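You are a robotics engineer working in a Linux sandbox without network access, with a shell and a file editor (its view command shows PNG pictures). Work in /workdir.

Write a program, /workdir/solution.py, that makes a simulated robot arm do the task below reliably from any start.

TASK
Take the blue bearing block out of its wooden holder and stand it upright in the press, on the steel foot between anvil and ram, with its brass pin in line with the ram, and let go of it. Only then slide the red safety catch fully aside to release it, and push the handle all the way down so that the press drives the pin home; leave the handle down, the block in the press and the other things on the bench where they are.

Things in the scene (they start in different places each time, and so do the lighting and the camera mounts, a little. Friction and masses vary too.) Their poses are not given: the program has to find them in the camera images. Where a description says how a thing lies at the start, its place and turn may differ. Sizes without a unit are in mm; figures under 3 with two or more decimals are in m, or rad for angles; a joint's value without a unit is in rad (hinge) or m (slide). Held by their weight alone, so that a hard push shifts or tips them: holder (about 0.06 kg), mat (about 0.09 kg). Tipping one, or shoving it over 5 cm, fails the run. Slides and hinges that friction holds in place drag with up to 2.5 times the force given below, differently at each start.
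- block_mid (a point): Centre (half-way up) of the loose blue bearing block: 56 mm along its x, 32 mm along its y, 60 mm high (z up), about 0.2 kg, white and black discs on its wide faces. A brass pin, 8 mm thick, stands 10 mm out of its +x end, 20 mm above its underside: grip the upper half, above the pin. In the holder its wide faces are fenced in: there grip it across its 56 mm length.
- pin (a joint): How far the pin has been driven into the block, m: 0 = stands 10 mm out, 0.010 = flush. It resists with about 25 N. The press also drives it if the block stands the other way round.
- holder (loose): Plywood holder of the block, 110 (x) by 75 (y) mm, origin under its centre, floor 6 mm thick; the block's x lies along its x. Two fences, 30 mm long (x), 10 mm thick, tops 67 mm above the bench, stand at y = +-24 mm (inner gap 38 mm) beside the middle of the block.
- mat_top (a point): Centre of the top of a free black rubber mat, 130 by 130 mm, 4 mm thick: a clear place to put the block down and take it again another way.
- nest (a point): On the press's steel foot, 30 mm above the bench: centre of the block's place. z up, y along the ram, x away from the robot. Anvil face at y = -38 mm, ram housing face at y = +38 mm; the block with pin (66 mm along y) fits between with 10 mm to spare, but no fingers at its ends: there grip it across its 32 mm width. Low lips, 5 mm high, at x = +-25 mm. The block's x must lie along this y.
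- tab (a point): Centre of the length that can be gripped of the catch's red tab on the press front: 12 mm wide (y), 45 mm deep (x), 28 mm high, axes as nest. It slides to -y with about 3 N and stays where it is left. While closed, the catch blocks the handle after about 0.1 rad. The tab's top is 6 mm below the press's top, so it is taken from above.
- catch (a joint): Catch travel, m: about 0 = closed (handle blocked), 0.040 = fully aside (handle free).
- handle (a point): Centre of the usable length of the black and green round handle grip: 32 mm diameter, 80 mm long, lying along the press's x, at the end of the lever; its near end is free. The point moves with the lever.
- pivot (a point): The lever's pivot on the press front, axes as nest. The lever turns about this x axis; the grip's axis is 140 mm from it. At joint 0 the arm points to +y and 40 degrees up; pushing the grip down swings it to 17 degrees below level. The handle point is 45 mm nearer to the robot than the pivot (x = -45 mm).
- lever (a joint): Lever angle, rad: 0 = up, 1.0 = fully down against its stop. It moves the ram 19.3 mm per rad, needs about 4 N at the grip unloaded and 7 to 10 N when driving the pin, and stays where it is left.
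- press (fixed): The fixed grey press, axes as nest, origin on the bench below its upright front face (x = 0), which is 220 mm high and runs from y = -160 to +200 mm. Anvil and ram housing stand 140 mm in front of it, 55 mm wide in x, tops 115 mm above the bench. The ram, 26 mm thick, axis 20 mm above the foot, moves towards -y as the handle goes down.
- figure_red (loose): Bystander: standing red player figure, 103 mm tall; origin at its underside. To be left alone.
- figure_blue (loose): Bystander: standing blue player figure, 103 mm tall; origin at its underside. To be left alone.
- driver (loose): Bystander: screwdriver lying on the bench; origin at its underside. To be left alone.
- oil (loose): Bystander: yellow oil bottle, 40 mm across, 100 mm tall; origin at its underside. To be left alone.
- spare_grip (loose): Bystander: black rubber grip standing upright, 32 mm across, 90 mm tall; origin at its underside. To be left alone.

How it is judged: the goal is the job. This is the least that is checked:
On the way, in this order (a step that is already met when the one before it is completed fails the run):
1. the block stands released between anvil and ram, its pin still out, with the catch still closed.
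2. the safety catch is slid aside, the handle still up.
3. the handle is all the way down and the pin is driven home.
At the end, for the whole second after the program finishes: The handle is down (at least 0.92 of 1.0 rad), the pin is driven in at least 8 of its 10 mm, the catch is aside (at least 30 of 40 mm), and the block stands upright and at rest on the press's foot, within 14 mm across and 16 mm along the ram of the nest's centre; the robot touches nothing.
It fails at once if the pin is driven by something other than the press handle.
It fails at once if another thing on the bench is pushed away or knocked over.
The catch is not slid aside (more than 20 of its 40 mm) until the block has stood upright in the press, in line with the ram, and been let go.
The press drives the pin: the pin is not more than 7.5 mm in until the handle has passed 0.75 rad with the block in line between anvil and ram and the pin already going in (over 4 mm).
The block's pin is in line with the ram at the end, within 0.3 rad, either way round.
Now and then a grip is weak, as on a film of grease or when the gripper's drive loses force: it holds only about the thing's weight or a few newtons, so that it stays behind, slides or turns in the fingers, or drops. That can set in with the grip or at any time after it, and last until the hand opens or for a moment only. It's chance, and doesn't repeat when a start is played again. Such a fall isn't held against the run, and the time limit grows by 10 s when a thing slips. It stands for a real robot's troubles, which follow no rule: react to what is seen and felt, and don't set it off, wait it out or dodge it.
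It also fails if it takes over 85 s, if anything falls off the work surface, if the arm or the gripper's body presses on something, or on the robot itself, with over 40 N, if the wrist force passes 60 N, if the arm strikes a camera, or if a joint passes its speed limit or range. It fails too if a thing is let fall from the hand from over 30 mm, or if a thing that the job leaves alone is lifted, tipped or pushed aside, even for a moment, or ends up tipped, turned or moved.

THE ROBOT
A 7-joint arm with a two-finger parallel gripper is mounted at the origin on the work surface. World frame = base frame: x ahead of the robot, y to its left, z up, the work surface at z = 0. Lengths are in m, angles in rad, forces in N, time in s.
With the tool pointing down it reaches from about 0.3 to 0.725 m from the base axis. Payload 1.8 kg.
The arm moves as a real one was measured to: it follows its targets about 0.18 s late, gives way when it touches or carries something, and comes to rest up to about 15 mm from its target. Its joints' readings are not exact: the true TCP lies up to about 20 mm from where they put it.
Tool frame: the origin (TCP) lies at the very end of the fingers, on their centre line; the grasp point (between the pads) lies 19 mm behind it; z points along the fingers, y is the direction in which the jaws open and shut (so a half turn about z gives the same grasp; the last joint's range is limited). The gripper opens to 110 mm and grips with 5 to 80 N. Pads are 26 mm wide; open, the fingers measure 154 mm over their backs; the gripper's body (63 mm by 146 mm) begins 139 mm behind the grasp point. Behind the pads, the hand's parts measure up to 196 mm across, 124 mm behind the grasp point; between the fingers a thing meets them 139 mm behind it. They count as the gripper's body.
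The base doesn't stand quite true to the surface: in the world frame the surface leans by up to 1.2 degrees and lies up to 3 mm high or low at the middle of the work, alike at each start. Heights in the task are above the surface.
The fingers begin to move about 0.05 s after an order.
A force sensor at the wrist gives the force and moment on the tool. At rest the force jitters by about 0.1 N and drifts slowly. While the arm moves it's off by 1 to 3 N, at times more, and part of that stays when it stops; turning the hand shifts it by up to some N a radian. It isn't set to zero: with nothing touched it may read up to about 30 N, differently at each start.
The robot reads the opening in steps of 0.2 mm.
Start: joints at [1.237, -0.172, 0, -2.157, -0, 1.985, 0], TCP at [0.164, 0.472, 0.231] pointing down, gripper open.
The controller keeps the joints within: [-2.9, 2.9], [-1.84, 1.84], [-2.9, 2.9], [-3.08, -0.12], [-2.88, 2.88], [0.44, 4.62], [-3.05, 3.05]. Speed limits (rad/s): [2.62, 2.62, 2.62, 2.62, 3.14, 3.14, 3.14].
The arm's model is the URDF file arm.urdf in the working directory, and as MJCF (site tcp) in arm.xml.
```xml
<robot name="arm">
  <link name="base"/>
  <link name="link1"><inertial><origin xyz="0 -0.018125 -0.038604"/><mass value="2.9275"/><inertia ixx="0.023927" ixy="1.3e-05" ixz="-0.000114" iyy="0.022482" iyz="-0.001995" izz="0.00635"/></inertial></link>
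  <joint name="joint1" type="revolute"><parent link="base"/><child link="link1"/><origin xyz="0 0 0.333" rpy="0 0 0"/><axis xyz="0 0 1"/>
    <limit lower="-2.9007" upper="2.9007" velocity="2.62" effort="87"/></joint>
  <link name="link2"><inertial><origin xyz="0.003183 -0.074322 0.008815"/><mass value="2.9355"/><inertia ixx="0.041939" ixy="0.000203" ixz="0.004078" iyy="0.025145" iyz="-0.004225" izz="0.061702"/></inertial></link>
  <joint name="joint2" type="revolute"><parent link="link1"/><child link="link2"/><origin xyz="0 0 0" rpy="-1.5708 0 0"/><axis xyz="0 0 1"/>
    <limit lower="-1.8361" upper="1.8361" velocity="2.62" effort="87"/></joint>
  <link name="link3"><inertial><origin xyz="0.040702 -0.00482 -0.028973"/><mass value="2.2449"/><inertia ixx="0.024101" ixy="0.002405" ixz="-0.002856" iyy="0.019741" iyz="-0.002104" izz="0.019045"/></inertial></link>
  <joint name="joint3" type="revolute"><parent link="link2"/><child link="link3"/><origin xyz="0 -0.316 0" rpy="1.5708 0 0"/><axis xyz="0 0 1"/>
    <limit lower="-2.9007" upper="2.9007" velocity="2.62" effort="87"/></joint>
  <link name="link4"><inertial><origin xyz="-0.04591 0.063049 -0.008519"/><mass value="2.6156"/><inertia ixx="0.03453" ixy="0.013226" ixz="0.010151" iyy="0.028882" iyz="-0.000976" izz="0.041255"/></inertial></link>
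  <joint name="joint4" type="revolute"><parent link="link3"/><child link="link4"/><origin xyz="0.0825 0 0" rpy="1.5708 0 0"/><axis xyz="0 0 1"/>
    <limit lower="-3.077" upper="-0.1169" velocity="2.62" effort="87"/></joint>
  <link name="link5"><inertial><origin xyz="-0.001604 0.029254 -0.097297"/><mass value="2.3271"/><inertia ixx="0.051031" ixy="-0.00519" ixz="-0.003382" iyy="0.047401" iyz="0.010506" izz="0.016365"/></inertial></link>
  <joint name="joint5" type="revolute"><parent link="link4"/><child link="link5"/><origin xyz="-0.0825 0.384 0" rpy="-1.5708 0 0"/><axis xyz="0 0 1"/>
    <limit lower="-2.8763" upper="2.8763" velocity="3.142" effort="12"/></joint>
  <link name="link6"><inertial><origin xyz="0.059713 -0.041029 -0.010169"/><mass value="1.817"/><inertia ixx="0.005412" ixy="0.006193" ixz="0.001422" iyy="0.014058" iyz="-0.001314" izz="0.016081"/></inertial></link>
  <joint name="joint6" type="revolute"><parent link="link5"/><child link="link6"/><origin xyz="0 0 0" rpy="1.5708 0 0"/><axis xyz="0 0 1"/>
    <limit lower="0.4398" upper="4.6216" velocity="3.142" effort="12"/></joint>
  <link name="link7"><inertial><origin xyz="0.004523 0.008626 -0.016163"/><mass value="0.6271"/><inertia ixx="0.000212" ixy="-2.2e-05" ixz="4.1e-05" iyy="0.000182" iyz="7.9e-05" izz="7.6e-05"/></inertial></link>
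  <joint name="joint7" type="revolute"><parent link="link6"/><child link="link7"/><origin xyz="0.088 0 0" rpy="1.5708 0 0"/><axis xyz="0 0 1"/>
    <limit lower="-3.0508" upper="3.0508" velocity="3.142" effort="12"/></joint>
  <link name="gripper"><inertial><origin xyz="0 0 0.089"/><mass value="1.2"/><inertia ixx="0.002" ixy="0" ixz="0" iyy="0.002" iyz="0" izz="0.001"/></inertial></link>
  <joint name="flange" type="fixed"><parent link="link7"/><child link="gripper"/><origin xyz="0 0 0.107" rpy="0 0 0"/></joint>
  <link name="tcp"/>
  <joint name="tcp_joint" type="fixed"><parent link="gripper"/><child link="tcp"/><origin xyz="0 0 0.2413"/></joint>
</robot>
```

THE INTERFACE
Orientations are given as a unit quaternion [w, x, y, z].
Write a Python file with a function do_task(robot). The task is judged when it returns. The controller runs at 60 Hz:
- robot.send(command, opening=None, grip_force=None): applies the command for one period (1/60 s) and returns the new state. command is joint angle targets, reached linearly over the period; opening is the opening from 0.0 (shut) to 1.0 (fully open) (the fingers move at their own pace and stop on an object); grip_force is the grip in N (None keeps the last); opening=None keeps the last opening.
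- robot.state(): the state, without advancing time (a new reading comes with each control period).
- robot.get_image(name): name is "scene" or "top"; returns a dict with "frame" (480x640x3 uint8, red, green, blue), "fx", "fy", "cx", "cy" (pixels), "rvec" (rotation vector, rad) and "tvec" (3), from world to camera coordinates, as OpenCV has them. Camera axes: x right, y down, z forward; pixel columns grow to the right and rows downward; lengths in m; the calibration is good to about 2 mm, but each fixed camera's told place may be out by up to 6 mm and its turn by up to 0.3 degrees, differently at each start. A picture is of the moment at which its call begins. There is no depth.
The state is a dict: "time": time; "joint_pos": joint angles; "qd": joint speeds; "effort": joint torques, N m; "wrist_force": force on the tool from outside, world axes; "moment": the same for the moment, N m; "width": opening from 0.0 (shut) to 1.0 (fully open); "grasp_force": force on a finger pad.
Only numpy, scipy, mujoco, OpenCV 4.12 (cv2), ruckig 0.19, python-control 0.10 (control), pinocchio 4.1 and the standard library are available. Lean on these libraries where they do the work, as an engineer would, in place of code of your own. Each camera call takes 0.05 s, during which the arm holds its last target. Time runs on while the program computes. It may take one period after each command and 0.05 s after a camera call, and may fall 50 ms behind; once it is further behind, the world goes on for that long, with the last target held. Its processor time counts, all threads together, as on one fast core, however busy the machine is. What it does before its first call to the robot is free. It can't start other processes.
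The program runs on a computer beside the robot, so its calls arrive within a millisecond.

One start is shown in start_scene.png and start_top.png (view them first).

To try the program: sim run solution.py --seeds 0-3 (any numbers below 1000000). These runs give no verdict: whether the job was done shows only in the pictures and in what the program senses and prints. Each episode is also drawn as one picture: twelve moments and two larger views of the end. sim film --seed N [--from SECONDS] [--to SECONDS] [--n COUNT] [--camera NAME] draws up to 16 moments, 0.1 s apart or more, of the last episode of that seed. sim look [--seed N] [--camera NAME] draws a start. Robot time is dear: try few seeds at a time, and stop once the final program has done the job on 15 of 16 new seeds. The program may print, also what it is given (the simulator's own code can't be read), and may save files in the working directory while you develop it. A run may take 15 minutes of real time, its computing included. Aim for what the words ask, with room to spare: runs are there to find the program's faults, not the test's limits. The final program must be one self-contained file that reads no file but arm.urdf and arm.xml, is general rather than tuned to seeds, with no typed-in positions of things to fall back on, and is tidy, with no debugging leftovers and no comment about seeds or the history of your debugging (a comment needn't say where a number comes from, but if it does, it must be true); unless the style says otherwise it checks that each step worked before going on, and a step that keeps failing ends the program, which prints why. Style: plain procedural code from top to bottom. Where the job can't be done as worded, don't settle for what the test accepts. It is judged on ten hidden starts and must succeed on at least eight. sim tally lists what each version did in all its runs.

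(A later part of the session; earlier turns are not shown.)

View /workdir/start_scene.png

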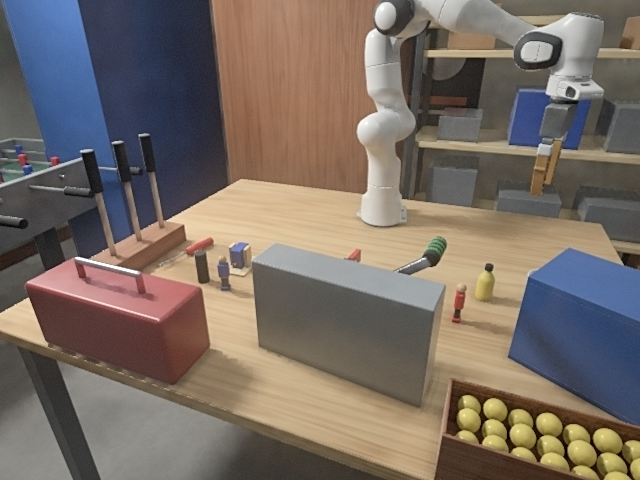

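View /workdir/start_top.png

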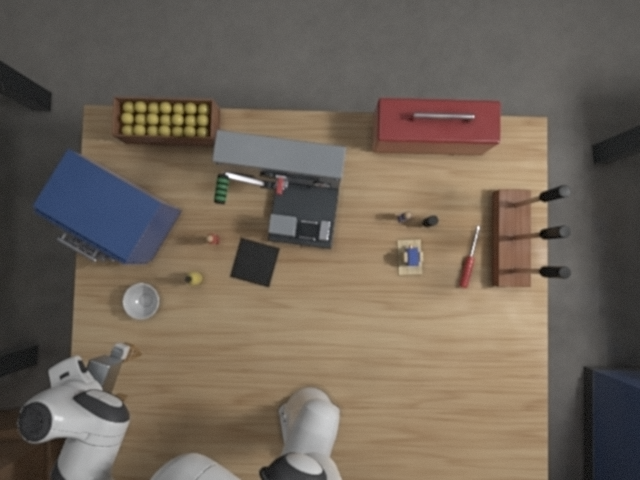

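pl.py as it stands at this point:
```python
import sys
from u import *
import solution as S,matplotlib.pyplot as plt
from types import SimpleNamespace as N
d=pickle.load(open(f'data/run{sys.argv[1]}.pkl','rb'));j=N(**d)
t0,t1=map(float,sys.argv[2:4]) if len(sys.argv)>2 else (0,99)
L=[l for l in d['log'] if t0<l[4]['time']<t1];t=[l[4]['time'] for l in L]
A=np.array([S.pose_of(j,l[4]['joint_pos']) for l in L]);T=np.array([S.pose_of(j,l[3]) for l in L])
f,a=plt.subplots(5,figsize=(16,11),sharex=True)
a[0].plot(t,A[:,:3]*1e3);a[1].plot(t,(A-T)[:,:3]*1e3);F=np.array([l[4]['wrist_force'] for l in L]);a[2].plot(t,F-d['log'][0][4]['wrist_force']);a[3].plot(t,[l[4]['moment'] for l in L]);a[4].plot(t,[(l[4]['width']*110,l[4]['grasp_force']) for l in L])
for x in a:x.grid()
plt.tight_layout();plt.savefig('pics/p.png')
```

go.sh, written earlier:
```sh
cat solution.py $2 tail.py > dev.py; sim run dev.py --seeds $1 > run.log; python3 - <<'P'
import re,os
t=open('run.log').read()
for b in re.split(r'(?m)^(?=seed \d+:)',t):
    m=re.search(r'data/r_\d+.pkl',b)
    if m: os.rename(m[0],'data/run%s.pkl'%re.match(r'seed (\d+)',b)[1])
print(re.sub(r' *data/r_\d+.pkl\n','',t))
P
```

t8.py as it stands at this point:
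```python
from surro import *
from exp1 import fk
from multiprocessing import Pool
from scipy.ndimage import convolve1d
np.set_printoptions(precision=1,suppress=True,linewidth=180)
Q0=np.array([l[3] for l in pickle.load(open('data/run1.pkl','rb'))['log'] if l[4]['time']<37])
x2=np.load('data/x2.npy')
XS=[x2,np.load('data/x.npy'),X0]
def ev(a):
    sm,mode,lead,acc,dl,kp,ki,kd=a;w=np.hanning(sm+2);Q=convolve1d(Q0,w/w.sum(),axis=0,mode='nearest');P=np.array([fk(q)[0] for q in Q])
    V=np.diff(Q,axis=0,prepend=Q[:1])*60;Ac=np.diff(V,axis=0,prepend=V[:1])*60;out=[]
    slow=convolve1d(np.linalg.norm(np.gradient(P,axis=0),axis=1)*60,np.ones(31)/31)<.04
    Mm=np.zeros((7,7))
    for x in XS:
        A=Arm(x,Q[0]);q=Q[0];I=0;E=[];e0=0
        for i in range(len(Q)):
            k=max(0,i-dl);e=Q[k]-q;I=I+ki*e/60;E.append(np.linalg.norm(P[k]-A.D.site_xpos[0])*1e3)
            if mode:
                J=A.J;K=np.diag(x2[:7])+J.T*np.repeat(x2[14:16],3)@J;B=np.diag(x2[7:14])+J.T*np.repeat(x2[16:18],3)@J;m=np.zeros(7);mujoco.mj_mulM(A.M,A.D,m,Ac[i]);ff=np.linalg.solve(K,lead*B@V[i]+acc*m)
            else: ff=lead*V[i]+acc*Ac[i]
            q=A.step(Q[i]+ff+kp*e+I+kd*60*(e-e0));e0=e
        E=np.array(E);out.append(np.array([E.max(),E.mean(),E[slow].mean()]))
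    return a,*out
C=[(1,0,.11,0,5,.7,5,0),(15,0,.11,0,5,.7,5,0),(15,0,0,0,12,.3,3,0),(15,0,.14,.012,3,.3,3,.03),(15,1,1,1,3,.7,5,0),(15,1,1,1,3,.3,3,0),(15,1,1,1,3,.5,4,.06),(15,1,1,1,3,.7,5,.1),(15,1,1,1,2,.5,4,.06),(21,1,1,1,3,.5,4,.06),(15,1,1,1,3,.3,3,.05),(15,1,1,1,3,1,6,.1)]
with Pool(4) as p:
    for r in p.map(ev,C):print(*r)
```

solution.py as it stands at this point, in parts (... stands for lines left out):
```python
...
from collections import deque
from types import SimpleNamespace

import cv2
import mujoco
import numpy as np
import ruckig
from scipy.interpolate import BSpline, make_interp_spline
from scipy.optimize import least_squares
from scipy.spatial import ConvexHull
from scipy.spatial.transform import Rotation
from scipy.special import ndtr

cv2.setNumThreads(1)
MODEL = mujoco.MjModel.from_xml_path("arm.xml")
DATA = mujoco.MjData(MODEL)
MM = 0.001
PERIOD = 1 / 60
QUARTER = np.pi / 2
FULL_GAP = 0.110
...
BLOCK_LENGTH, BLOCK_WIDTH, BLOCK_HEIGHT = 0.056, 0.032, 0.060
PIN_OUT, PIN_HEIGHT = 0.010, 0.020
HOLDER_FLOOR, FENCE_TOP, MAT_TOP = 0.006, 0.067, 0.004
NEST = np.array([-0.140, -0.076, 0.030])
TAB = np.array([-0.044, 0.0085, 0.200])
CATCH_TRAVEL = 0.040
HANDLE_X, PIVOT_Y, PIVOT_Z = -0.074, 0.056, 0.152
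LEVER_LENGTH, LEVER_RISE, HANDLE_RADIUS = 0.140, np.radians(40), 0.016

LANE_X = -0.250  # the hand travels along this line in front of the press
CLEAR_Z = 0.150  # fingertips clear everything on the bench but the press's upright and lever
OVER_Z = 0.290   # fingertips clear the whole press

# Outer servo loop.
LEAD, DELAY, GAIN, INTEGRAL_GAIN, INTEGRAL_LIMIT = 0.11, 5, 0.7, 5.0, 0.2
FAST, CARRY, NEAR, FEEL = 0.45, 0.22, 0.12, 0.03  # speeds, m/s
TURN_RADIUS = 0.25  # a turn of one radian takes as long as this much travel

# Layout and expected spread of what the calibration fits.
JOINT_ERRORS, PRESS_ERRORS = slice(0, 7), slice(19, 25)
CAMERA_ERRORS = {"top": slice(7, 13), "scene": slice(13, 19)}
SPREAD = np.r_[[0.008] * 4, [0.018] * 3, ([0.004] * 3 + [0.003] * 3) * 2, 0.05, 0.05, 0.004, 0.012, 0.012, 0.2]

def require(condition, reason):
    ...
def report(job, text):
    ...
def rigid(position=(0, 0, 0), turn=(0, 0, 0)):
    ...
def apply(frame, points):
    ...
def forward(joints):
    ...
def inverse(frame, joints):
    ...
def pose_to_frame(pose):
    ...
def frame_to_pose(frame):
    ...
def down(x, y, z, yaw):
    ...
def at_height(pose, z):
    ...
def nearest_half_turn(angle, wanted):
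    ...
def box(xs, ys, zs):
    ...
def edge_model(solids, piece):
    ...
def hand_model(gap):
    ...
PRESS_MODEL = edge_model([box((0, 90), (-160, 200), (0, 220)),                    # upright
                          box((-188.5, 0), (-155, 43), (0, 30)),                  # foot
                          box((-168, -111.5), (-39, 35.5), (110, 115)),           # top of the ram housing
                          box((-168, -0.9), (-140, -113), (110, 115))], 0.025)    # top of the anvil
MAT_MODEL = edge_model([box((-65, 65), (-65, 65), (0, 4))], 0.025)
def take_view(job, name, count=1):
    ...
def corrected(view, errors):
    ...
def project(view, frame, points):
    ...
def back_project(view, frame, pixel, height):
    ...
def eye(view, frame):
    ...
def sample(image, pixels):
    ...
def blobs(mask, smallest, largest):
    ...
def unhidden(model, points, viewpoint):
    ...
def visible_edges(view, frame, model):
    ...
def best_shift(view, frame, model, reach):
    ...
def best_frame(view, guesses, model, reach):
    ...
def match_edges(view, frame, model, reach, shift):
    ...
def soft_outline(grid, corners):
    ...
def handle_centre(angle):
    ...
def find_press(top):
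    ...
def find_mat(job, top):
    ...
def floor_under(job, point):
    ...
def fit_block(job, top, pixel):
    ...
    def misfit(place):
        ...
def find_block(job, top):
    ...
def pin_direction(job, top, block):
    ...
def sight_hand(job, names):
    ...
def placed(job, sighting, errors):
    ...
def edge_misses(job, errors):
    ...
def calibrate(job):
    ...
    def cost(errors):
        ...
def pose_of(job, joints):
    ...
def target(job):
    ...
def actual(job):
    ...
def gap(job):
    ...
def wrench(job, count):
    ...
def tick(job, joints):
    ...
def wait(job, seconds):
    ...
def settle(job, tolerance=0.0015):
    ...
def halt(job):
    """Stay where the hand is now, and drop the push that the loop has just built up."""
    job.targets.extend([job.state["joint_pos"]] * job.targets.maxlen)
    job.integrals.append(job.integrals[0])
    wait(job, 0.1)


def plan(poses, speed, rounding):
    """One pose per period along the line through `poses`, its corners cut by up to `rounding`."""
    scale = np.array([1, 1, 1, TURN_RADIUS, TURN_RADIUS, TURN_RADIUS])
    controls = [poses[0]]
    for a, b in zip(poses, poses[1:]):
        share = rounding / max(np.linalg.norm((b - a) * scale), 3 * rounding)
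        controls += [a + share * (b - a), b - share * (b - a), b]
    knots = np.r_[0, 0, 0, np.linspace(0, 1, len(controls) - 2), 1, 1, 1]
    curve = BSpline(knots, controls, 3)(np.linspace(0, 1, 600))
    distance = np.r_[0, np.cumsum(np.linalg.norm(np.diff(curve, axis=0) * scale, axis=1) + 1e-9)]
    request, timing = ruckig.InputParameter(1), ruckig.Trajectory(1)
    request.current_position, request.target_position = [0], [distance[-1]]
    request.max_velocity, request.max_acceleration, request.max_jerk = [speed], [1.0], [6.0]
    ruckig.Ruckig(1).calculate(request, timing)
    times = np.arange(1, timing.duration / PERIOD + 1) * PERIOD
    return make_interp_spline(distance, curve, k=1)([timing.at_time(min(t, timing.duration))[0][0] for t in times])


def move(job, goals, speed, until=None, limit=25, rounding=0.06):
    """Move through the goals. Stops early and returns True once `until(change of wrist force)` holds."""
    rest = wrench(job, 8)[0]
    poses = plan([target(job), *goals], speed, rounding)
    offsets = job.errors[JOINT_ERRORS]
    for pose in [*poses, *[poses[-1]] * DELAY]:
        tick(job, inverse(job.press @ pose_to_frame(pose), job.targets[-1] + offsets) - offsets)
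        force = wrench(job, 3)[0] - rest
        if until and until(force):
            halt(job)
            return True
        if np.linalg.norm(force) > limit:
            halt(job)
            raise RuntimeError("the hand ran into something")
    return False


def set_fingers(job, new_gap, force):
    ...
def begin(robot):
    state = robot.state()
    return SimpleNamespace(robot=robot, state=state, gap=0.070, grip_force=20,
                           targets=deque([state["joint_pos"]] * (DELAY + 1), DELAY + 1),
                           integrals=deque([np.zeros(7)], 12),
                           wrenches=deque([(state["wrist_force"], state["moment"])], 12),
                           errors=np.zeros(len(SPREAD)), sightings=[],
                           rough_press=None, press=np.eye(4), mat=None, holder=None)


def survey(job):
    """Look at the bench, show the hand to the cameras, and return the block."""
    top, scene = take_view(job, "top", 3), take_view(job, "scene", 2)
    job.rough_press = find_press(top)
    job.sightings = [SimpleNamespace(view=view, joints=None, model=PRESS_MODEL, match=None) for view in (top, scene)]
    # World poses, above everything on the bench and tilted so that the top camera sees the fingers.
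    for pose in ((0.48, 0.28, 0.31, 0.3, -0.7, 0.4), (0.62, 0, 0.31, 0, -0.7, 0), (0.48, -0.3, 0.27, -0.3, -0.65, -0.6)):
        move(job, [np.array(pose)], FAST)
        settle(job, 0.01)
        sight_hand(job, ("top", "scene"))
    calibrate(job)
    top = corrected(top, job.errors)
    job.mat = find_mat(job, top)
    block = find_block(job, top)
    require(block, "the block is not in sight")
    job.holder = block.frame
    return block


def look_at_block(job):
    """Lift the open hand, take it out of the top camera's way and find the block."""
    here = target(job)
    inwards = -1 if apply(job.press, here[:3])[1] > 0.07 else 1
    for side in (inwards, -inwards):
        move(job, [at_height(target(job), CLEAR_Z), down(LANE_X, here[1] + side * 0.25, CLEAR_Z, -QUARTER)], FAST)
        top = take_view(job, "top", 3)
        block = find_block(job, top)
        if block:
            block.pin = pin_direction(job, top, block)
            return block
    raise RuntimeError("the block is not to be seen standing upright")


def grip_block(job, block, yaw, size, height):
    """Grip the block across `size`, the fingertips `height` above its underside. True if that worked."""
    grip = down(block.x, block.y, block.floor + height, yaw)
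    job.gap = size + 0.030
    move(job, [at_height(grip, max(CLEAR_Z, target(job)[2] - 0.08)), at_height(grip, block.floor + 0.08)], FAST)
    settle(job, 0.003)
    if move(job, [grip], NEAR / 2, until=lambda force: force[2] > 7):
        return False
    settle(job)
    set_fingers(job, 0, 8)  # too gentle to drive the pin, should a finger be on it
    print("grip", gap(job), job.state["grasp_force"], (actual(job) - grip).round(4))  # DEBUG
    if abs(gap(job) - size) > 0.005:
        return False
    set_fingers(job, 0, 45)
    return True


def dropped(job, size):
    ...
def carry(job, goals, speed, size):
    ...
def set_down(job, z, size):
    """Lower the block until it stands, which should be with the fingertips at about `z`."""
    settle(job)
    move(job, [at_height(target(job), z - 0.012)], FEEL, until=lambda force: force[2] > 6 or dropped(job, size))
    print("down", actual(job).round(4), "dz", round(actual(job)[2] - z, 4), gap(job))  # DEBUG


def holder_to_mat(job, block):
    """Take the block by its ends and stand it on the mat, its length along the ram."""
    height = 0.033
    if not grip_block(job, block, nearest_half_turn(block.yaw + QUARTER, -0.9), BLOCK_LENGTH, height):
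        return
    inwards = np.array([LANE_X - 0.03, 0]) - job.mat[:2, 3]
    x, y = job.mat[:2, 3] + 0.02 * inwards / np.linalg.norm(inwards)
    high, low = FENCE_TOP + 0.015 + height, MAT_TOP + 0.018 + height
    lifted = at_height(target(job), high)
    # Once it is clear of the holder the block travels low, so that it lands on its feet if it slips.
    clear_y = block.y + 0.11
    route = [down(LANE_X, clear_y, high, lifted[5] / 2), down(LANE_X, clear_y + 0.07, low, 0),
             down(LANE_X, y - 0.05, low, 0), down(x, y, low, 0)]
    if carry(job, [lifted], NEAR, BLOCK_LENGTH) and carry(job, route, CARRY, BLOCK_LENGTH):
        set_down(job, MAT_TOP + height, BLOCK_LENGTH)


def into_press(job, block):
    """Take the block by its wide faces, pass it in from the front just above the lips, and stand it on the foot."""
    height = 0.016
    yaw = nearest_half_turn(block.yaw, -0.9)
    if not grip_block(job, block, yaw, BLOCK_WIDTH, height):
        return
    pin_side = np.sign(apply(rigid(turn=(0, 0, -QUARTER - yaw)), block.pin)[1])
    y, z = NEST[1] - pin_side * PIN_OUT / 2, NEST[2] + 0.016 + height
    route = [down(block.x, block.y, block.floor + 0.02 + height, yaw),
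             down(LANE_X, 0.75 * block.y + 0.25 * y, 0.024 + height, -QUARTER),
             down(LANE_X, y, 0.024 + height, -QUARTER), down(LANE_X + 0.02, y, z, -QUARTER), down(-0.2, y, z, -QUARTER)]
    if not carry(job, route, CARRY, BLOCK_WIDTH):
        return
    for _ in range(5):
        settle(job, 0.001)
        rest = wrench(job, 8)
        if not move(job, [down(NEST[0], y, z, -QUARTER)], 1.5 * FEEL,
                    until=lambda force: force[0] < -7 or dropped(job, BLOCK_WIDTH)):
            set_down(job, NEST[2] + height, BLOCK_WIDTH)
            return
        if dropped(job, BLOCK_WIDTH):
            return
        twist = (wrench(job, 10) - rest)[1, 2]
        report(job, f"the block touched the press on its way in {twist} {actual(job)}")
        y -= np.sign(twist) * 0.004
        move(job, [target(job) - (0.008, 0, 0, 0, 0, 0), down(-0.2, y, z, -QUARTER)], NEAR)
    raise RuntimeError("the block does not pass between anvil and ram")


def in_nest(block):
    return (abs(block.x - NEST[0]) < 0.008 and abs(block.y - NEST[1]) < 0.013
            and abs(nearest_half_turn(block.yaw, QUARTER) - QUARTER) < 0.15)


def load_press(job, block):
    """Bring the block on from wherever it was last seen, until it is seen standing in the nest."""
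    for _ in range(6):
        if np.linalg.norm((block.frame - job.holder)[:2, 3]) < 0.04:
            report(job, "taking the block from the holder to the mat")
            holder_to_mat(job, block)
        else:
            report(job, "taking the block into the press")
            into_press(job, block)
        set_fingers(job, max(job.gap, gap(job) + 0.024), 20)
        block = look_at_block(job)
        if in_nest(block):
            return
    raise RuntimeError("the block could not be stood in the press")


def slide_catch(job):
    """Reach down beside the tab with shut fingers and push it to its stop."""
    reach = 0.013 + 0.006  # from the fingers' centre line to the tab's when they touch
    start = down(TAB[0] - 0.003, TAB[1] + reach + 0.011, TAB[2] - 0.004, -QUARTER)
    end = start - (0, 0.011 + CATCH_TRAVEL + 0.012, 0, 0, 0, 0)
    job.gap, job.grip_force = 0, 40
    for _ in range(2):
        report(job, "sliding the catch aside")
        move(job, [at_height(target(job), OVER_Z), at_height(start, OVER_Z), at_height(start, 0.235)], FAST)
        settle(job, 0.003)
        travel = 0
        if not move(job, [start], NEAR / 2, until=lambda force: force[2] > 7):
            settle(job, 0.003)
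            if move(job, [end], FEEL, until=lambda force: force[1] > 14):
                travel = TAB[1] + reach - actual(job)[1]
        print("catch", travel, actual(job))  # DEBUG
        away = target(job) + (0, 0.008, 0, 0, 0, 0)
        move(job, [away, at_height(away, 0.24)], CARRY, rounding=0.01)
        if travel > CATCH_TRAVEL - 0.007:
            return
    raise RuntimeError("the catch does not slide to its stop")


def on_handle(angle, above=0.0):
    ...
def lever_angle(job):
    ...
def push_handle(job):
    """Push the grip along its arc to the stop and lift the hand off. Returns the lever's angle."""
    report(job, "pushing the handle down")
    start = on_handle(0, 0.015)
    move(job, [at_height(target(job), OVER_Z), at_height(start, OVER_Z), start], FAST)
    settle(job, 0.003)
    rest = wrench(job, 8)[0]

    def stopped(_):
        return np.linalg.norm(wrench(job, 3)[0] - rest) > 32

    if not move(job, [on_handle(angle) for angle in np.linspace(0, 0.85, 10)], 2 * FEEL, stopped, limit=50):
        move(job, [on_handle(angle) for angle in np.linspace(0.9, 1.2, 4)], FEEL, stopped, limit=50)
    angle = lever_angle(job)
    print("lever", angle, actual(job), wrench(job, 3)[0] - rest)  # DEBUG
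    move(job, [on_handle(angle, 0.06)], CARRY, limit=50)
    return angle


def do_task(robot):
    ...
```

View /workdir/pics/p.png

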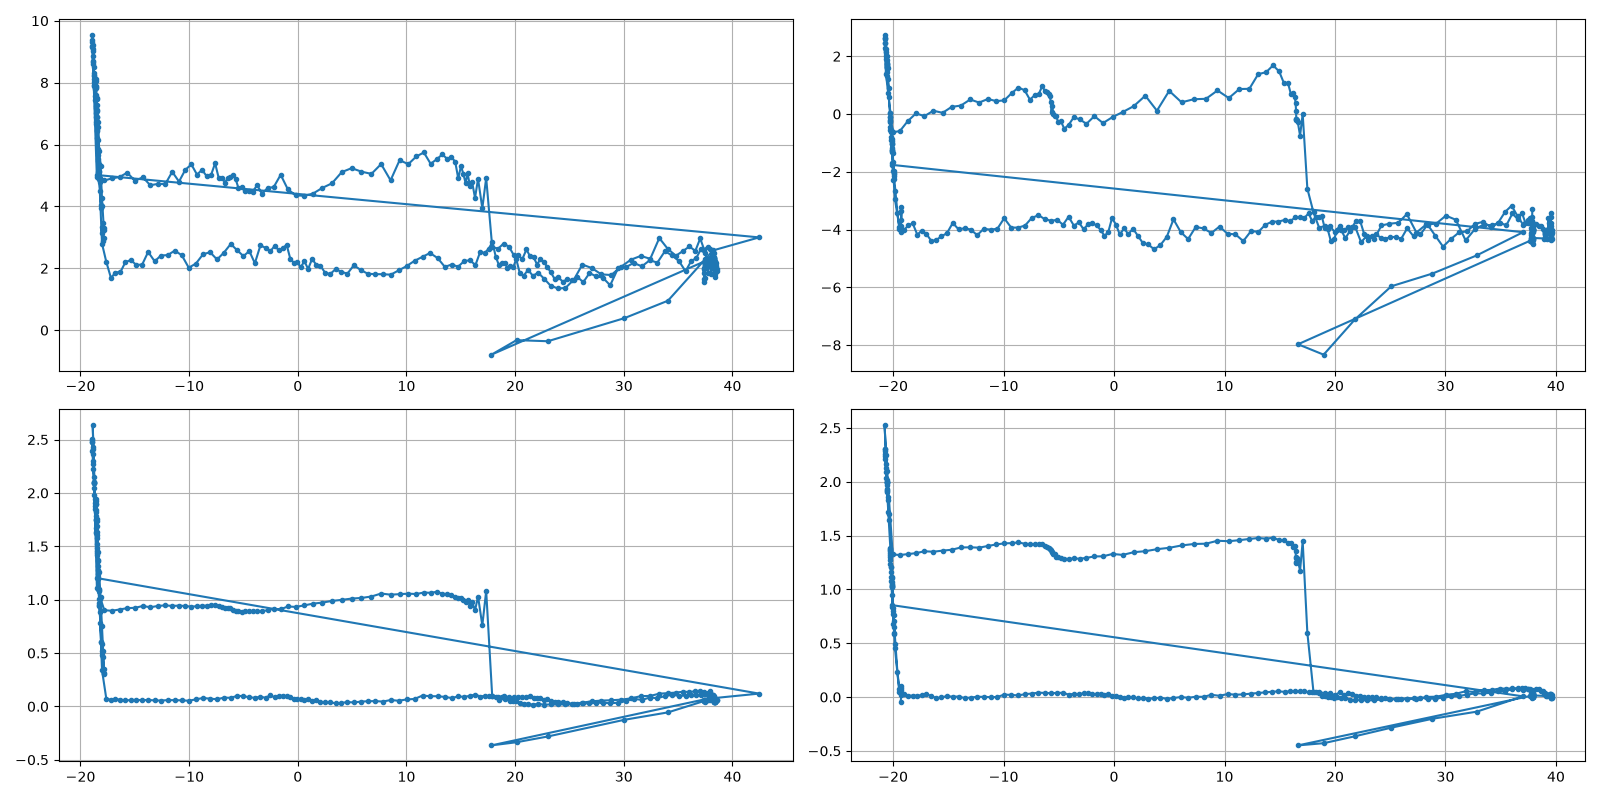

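```bash
cd /workdir; cat > ed.py <<'E'
import re
src=open('solution.py').read()
def rep(a,b):
    global src
    assert src.count(a)==1,(src.count(a),a);src=src.replace(a,b)
def fn(name,new):
    global src
    m=re.search(r'(?ms)^def %s\(.*?(?=\n\n\n|\Z)'%name,src);src=src[:m.start()]+new.strip('\n')+src[m.end():]
def done(): open('solution.py','w').write(src.rstrip('\n')+'\n')
E
python3 - <<'E'
from ed import *
rep('''# Outer servo loop.
LEAD, DELAY, GAIN, INTEGRAL_GAIN, INTEGRAL_LIMIT = 0.11, 5, 0.7, 5.0, 0.2
FAST, CARRY, NEAR, FEEL = 0.45, 0.22, 0.12, 0.03  # speeds, m/s
''','''# The arm's own servo, fitted to recorded moves: springs and dampers at the joints and at the tool.
JOINT_SPRINGS, TOOL_SPRINGS = np.diag([78, 35, 46, 23, 51, 44, 14.6]), np.repeat([300, 10.7], 3)
JOINT_DAMPERS, TOOL_DAMPERS = np.diag([10.9, 9.0, 4.7, 4.7, 5.5, 5.1, 2.5]), np.repeat([29, 1.9], 3)
DELAY = 3  # periods
# The loop around it.
GAIN, DAMPING, INTEGRAL_GAIN, INTEGRAL_LIMIT = 0.5, 0.06, 4.0, 0.3
FAST, CARRY, NEAR, FEEL = 0.40, 0.20, 0.06, 0.025  # speeds, m/s
GRIP_FORCE = 45
''')
fn('inverse','''
def jacobian():
    """The tool's Jacobian at the joints last given to forward()."""
    result = np.zeros((6, 7))
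    mujoco.mj_comPos(MODEL, DATA)
    mujoco.mj_jacSite(MODEL, DATA, result[:3], result[3:], MODEL.site("tcp").id)
    return result


def inverse(frame, joints):
    """Joints for a tool frame close to that of `joints`, with joint 3 left as it is."""
    joints, free = joints.copy(), [0, 1, 3, 4, 5, 6]
    for _ in range(2):
        now = forward(joints)
        error = np.r_[frame[:3, 3] - now[:3, 3], Rotation.from_matrix(frame[:3, :3] @ now[:3, :3].T).as_rotvec()]
        joints[free] += np.linalg.solve(jacobian()[:, free], error)
    return joints
''')
fn('tick','''
def lead(joints, speed, acceleration):
    """How far a command must run ahead for the arm's servo to make this motion."""
    forward(joints)
    tool, inertial = jacobian(), np.zeros(7)
    mujoco.mj_forward(MODEL, DATA)
    mujoco.mj_mulM(MODEL, DATA, inertial, acceleration)
    return np.linalg.solve(JOINT_SPRINGS + tool.T * TOOL_SPRINGS @ tool,
                           (JOINT_DAMPERS + tool.T * TOOL_DAMPERS @ tool) @ speed + inertial)


def tick(job, joints):
    """One period of the outer loop, which makes up for the arm's lag and friction."""
    speed = (joints - job.targets[-1]) / PERIOD
    acceleration = (joints - 2 * job.targets[-1] + job.targets[-2]) / PERIOD ** 2
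    room = np.minimum(joints - MODEL.jnt_range[:, 0], MODEL.jnt_range[:, 1] - joints)
    require(np.abs(speed).max() < 2.2 and room.min() > 0.03, "a move is beyond the arm's reach")
    job.targets.append(joints)
    error = job.targets[0] - job.state["joint_pos"]
    speed_error = (job.targets[1] - job.targets[0]) / PERIOD - job.state["qd"]
    job.integral = np.clip(job.integral + INTEGRAL_GAIN * PERIOD * error, -INTEGRAL_LIMIT, INTEGRAL_LIMIT)
    command = joints + lead(joints, speed, acceleration) + GAIN * error + DAMPING * speed_error + job.integral
    job.state = job.robot.send(command, job.gap / FULL_GAP, job.grip_force)
    job.wrenches.append((job.state["wrist_force"], job.state["moment"]))
    if job.held_gap and not job.slipped:
        job.slipped = job.state["grasp_force"] < 0.7 * GRIP_FORCE or abs(gap(job) - job.held_gap) > 0.001
        if job.slipped:
            report(job, "the block slips in the fingers")
''')
rep('''            break


def halt''','''            break
    job.free_integral = job.integral


def halt''')
rep('job.integrals.append(job.integrals[0])','job.integral = job.free_integral')
rep('has just built up','has built up since it last settled')
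rep('''    return make_interp_spline(distance, curve, k=1)([timing.at_time(min(t, timing.duration))[0][0] for t in times])
''','''    path = make_interp_spline(distance, curve, k=1)([timing.at_time(min(t, timing.duration))[0][0] for t in times])
    window = np.hanning(21)  # eases the accelerations in the corners
    return convolve1d(np.pad(path, ((6, 6), (0, 0)), "edge"), window / window.sum(), axis=0, mode="nearest")
''')
rep('[speed], [1.0], [6.0]','[speed], [1.0], [12.0]')
rep('from scipy.optimize','from scipy.ndimage import convolve1d\nfrom scipy.optimize')
rep('for pose in [*poses, *[poses[-1]] * DELAY]:','for pose in poses:')
rep('integrals=deque([np.zeros(7)], 12),','integral=np.zeros(7), free_integral=np.zeros(7), held_gap=None, slipped=False,')
fn('survey','''
def survey(job):
    """Look at the bench, show the hand to the cameras, and return the block."""
    top, scene = take_view(job, "top", 3), take_view(job, "scene", 2)
    job.rough_press = find_press(top)
    job.sightings = [SimpleNamespace(view=view, joints=None, model=PRESS_MODEL, match=None) for view in (top, scene)]
    # World poses, well above the bench. The top camera sees the fingers only when the hand is tilted.
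    for pose, cameras in (((0.48, 0.28, 0.31, 0.3, -0.7, 0.4), ("top", "scene")),
                          ((0.58, 0.12, 0.31, 0, 0, 0), ("scene",)),
                          ((0.62, -0.05, 0.31, 0, -0.7, 0), ("top", "scene")),
                          ((0.48, -0.30, 0.27, -0.3, -0.65, -0.6), ("top", "scene")),
                          ((0.42, -0.32, 0.20, 0, 0, -0.9), ("scene",))):
        move(job, [np.array(pose)], FAST)
        settle(job, 0.01)
        sight_hand(job, cameras)
    calibrate(job)
    top = corrected(top, job.errors)
    job.mat = find_mat(job, top)
    block = find_block(job, top)
    require(block, "the block is not in sight")
    job.holder = block.frame
    return block
''')
rep('''-QUARTER)], FAST)
        top =''','''-QUARTER)], FAST)
        wait(job, 0.1)
        top =''')
rep('move(job, [grip], NEAR / 2,','move(job, [grip], NEAR,')
rep('''    set_fingers(job, 0, 45)
    return True
''','''    set_fingers(job, 0, GRIP_FORCE)
    job.held_gap, job.slipped = gap(job), False
    return True


def release(job):
    width, job.held_gap = job.held_gap or gap(job), None
    set_fingers(job, min(width + 0.026, FULL_GAP), 20)
''')
fn('dropped','''
def dropped(job):
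    return gap(job) < job.held_gap - 0.006
''')
fn('carry','''
def carry(job, goals, rounding=0.06):
    """Move with the block. True if it is still in the hand."""
    return not move(job, goals, CARRY, until=lambda force: dropped(job), rounding=rounding)
''')
fn('set_down','''
def set_down(job, height):
    """Lower the block, gripped `height` above its underside, until it is felt to stand."""
    settle(job, 0.002)
    z = floor_under(job, target(job)[:3]) + height
    felt = move(job, [at_height(target(job), z - 0.014)], FEEL, until=lambda force: force[2] > 5 or dropped(job))
    print("down", felt, actual(job).round(4), "dz", round(actual(job)[2] - z, 4), gap(job))  # DEBUG
''')
fn('holder_to_mat','''
def holder_to_mat(job, block):
    """Take the block by its ends, draw it out lengthwise, and stand it on the mat, its length along the ram."""
    height = 0.033
    yaw = nearest_half_turn(block.yaw + QUARTER, -QUARTER)
    if not grip_block(job, block, yaw, BLOCK_LENGTH, height):
        return
    inwards = np.array([LANE_X - 0.03, 0]) - job.mat[:2, 3]
    x, y = job.mat[:2, 3] + 0.02 * inwards / np.linalg.norm(inwards)
    low = MAT_TOP + 0.020 + height
    lifted = down(block.x, block.y, FENCE_TOP + 0.009, yaw)
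    out = lifted + 0.065 * np.array([np.sin(yaw), -np.cos(yaw), 0, 0, 0, 0])
    front_x = min(LANE_X, block.x - 0.09)
    route = [lifted, out, down(front_x, max(out[1], block.y) + 0.03, low, yaw * 0.9),
             down((front_x + LANE_X) / 2, block.y + 0.16, low, yaw * 0.5), down(min(LANE_X, x), y - 0.06, low, 0),
             down(x, y, low, 0)]
    if carry(job, route, rounding=0.008):
        set_down(job, height)
''')
fn('into_press','''
def into_press(job, block):
    """Take the block by its wide faces, pass it in from the front just above the lips, and stand it on the foot."""
    height = 0.016
    yaw = nearest_half_turn(block.yaw, -0.9)
    if not grip_block(job, block, yaw, BLOCK_WIDTH, height):
        return
    pin_side = np.sign(apply(rigid(turn=(0, 0, -QUARTER - yaw)), block.pin)[1])
    y, z, low = NEST[1] - pin_side * PIN_OUT / 2, NEST[2] + 0.014 + height, MAT_TOP + 0.020 + height
    gate_x = NEST[0] - 0.075
    route = [down(block.x, block.y, block.floor + 0.02 + height, yaw),
             down(LANE_X, 0.75 * block.y + 0.25 * y, low, -QUARTER), down(LANE_X, y, low, -QUARTER),
             down(gate_x, y, z, -QUARTER)]
    if not carry(job, route):
        return
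    for _ in range(5):
        settle(job)
        if job.slipped:  # it no longer sits in the hand as planned: put it down to take it afresh
            if carry(job, [down(LANE_X, y, z, -QUARTER)]):
                set_down(job, height)
            return
        rest = wrench(job, 8)
        if not move(job, [down(NEST[0], y, z, -QUARTER)], NEAR, until=lambda force: force[0] < -5 or dropped(job)):
            set_down(job, height)
            return
        if dropped(job):
            return
        twist = (wrench(job, 10) - rest)[1, 2]
        report(job, f"the block touched the press on its way in {twist} {actual(job)}")
        y -= np.sign(twist) * 0.004
        carry(job, [target(job) - (0.008, 0, 0, 0, 0, 0), down(gate_x, y, z, -QUARTER)])
    raise RuntimeError("the block does not pass between anvil and ram")
''')
rep('set_fingers(job, max(job.gap, gap(job) + 0.024), 20)','release(job)')
rep('CATCH_TRAVEL + 0.012','CATCH_TRAVEL + 0.030')
rep('move(job, [start], NEAR / 2,','move(job, [start], NEAR,')
rep('[end], FEEL, until=lambda force: force[1] > 14','[end], 1.5 * FEEL, until=lambda force: force[1] > 12')
rep('10)], 2 * FEEL,','10)], NEAR,')
done()
E
bash go.sh 0-3; python3 pl.py 2
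```

View /workdir/pics/p.png

```text
seed 0: ran (46.24 s, 0.36 s of it while the program computed)
  peaks (forces smoothed over 0.04 s; joint_speed as a share of its limit): {'wrist_N': 32.35, 'joint_speed': 0.58}
  printed:
    cal [1.2, 4.9, 3.8, -7.9, 22.6, -0.3, -40.7, -3.0, -2.5, 0.7, 0.7, 0.2, 1.9, 1.5, -3.5, 1.3, 2.8, 1.7, -4.1, -1.5, -3.3, -1.9, -1.6, -9.7, -9.4] 0.21553115991740987
    [(-0.2409, -0.2437, 0.401, 0.006, 0.17)]
      9.4 s  taking the block from the holder to the mat
    grip 0.05527574660633484 8.000367432832718 [-0.0001 -0.0009 -0.0009 -0.0029  0.0002  0.0013]
    down True [-0.2809  0.0876  0.037  -0.0005  0.0024  0.0005] dz -0.0 0.053540633484162894
    [(-0.2818, 0.0885, -1.56, 0.004, 0.24)]
    pin [103.4152  14.9807] [[[60.0, 64.0, 84.0], [120.0, 121.0, 139.0], [54.0, 59.0, 78.0]], [[40.0, 41.0, 46.0], [20.0, 21.0, 29.0], [19.0, 20.0, 26.0]]] [0.1387 0.0269 1.5005]
     19.9 s  taking the block into the press
    grip 0.03147990950226244 7.993474155664444 [ 0.0001  0.0001 -0.0008  0.0007 -0.0016  0.0012]
    down True [-0.1379 -0.0811  0.0454  0.0001  0.0018 -1.571 ] dz -0.0006 0.029744796380090494
    [(-0.1381, -0.081, -1.619, 0.03, 0.21)]
    pin [13.3464  2.3257] [[[28.0, 28.0, 34.0], [37.0, 38.0, 44.0], [29.0, 32.0, 41.0]], [[61.0, 64.0, 72.0], [64.0, 67.0, 77.0], [70.0, 71.0, 80.0]]] [-0.0255 -0.1167  1.4745]
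     30.5 s  sliding the catch aside
    catch 0.03816181779236531 [-0.0451 -0.0107  0.195   0.0239  0.0002 -1.5679]
     36.8 s  pushing the handle down
    lever 1.0182039084341958 [-0.0729  0.1965  0.1231 -0.216  -0.0136 -1.5694] [-4.9712  0.5552 21.675 ]
     44.9 s  done
seed 1: ran (47.56 s, 0.36 s of it while the program computed)
  peaks (forces smoothed over 0.04 s; joint_speed as a share of its limit): {'wrist_N': 33.7, 'joint_speed': 0.59}
  printed:
    cal [4.9, 2.8, 5.1, -15.7, 21.2, 7.2, -36.6, -3.3, 5.8, 1.5, 0.1, -2.3, 1.6, -1.8, 1.7, 2.6, 1.1, -1.8, -3.0, 5.6, -9.0, -4.1, -6.6, -5.0, -5.5] 0.219771374804997
    [(-0.2681, -0.311, -0.21, 0.006, 0.18)]
      9.1 s  taking the block from the holder to the mat
    grip 0.05527574660633484 7.9897740483284 [-0.0005 -0.001  -0.001  -0.0034  0.0007  0.001 ]
     12.7 s  the block slips in the fingers
    down True [-0.2417  0.1508  0.0338  0.0003 -0.0047  0.001 ] dz -0.0032 0.054284253393665154
    [(-0.2448, 0.1529, -1.546, 0.004, 0.22)]
    pin [89.7786 18.174 ] [[[63.0, 70.0, 95.0], [116.0, 117.0, 142.0], [58.0, 64.0, 89.0]], [[34.0, 33.0, 38.0], [16.0, 17.0, 24.0], [21.0, 22.0, 29.0]]] [ 0.1896 -0.0211  1.5244]
     21.1 s  taking the block into the press
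    grip 0.03147990950226244 7.973983883857727 [ 0.0001  0.0001 -0.0008  0.0007 -0.0016  0.0018]
    down True [-0.1376 -0.0814  0.0448  0.0004  0.0012 -1.5709] dz -0.0012 0.029744796380090494
    [(-0.1393, -0.082, -1.584, 0.03, 0.23)]
    pin [14.2706  4.1606] [[[26.0, 29.0, 38.0], [40.0, 41.0, 48.0], [34.0, 37.0, 46.0]], [[63.0, 67.0, 77.0], [58.0, 64.0, 78.0], [60.0, 64.0, 77.0]]] [-0.0433 -0.1224  1.4984]
     31.9 s  sliding the catch aside
    catch 0.03995612579794336 [-0.0486 -0.0125  0.195   0.0147  0.0061 -1.5661]
     37.9 s  pushing the handle down
    lever 1.0543406155671953 [-0.0726  0.1965  0.1181 -0.2281 -0.013  -1.569 ] [-4.2137  2.2056 19.7934]
     46.2 s  done
seed 2: ran (55.13 s, 0.41 s of it while the program computed)
  peaks (forces smoothed over 0.04 s; joint_speed as a share of its limit): {'wrist_N': 33.55, 'joint_speed': 0.59}
  printed:
    cal [2.9, 3.6, 5.6, -10.6, 23.1, 3.4, -38.0, -1.7, 2.0, -4.6, 5.8, 1.9, 4.3, 4.8, 3.6, 6.1, 0.7, 0.4, -3.0, -6.3, 1.1, -1.5, -2.2, 4.2, 7.3] 0.20495511983511386
    [(-0.1869, -0.3826, -0.563, 0.006, 0.16)]
      9.2 s  taking the block from the holder to the mat
    grip 0.05527574660633484 7.996808588504791 [-0.     -0.0013 -0.0009 -0.0042 -0.0005  0.0009]
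     13.2 s  the block slips in the fingers
    [(-0.1936, -0.3783, -0.6, 0.006, 0.18)]
    pin [ 2.81   41.7816] [[[115.0, 102.0, 87.0], [111.0, 99.0, 87.0], [106.0, 94.0, 81.0]], [[90.0, 85.0, 95.0], [77.0, 73.0, 84.0], [123.0, 111.0, 104.0]]] [-0.2063  0.2088  1.518 ]
     15.9 s  taking the block from the holder to the mat
    grip 0.05527574660633484 7.965249717235565 [ 0.0005 -0.0004 -0.0008 -0.0016 -0.002   0.0004]
    down True [-0.2661  0.1016  0.0369 -0.0013  0.0027 -0.0001] dz -0.0001 0.05329276018099547
    [(-0.2707, 0.1016, -1.563, 0.004, 0.28)]
    pin [86.8749  2.6485] [[[55.0, 58.0, 80.0], [110.0, 109.0, 131.0], [57.0, 62.0, 86.0]], [[18.0, 19.0, 26.0], [20.0, 21.0, 29.0], [25.0, 24.0, 28.0]]] [0.1914 0.0232 1.52  ]
     28.9 s  taking the block into the press
    grip 0.03147990950226244 7.9537515342235565 [ 0.0005  0.0001 -0.0009  0.0011 -0.0015 -0.0007]
    down True [-0.1381 -0.0809  0.0469 -0.0006  0.003  -1.5719] dz 0.0009 0.029744796380090494
    [(-0.1408, -0.0809, -1.547, 0.03, 0.21)]
    pin [30.2749  1.7782] [[[24.0, 24.0, 33.0], [40.0, 39.0, 50.0], [19.0, 21.0, 33.0]], [[121.0, 123.0, 131.0], [100.0, 102.0, 113.0], [81.0, 83.0, 92.0]]] [ 0.0061 -0.1055  1.494 ]
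     39.4 s  sliding the catch aside
    catch 0.03959238767613257 [-0.0476 -0.0121  0.1954  0.0119 -0.0007 -1.566 ]
     45.3 s  pushing the handle down
    lever 1.0734454845785186 [-0.0727  0.1972  0.1155 -0.2331 -0.0152 -1.5686] [-2.9271  2.738  18.1976]
     53.7 s  done
seed 3: ran (48.08 s, 0.35 s of it while the program computed)
  peaks (forces smoothed over 0.04 s; joint_speed as a share of its limit): {'wrist_N': 33.27, 'joint_speed': 0.59}
  printed:
    cal [3.5, 1.0, 6.1, -13.1, 24.6, 6.1, -39.0, 1.6, 2.7, -0.7, 3.5, 2.5, 2.8, 2.8, 3.0, 3.0, 0.7, -3.0, 1.4, -2.8, 7.3, -1.8, -4.4, 5.7, 8.9] 0.20385818785819804
    [(-0.2721, -0.2461, -0.363, 0.006, 0.17)]
      9.2 s  taking the block from the holder to the mat
    grip 0.05527574660633484 7.973249852657318 [-0.     -0.0011 -0.0007 -0.003  -0.0005  0.0008]
    down True [-0.2937  0.2584  0.0384 -0.0014  0.0041  0.0001] dz 0.0014 0.05378850678733031
    [(-0.3001, 0.2578, -1.592, 0.004, 0.32)]
    pin [49.2086 16.7987] [[[66.0, 73.0, 97.0], [93.0, 97.0, 122.0], [62.0, 67.0, 88.0]], [[19.0, 20.0, 25.0], [14.0, 17.0, 23.0], [31.0, 33.0, 38.0]]] [0.2526 0.086  1.5229]
     21.3 s  taking the block into the press
    grip 0.03147990950226244 7.912363260984421 [ 0.0003  0.     -0.001   0.0012 -0.0016 -0.0004]
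    down True [-0.1378 -0.0813  0.0469  0.0009  0.002  -1.5709] dz 0.0009 0.029992669683257915
    [(-0.1405, -0.08, -1.572, 0.03, 0.19)]
    pin [5.2847 4.9802] [[[31.0, 34.0, 40.0], [34.0, 37.0, 45.0], [32.0, 35.0, 42.0]], [[37.0, 39.0, 52.0], [36.0, 40.0, 55.0], [43.0, 46.0, 59.0]]] [-0.0834 -0.0791  1.4969]
     32.4 s  sliding the catch aside
    catch 0.03834112738158588 [-0.0482 -0.0108  0.1951  0.0162  0.0041 -1.5679]
     38.5 s  pushing the handle down
    lever 1.033672773337509 [-0.0722  0.1973  0.121  -0.2207 -0.0157 -1.5689] [-3.9712  3.1983 21.2901]
     46.7 s  done
seed 0 drawn, picture: /workdir/pics/film_33_0.png
seed 1 drawn, picture: /workdir/pics/film_33_1.png
seed 2 drawn, picture: /workdir/pics/film_33_2.png
seed 3 drawn, picture: /workdir/pics/film_33_3.png
4 run
```

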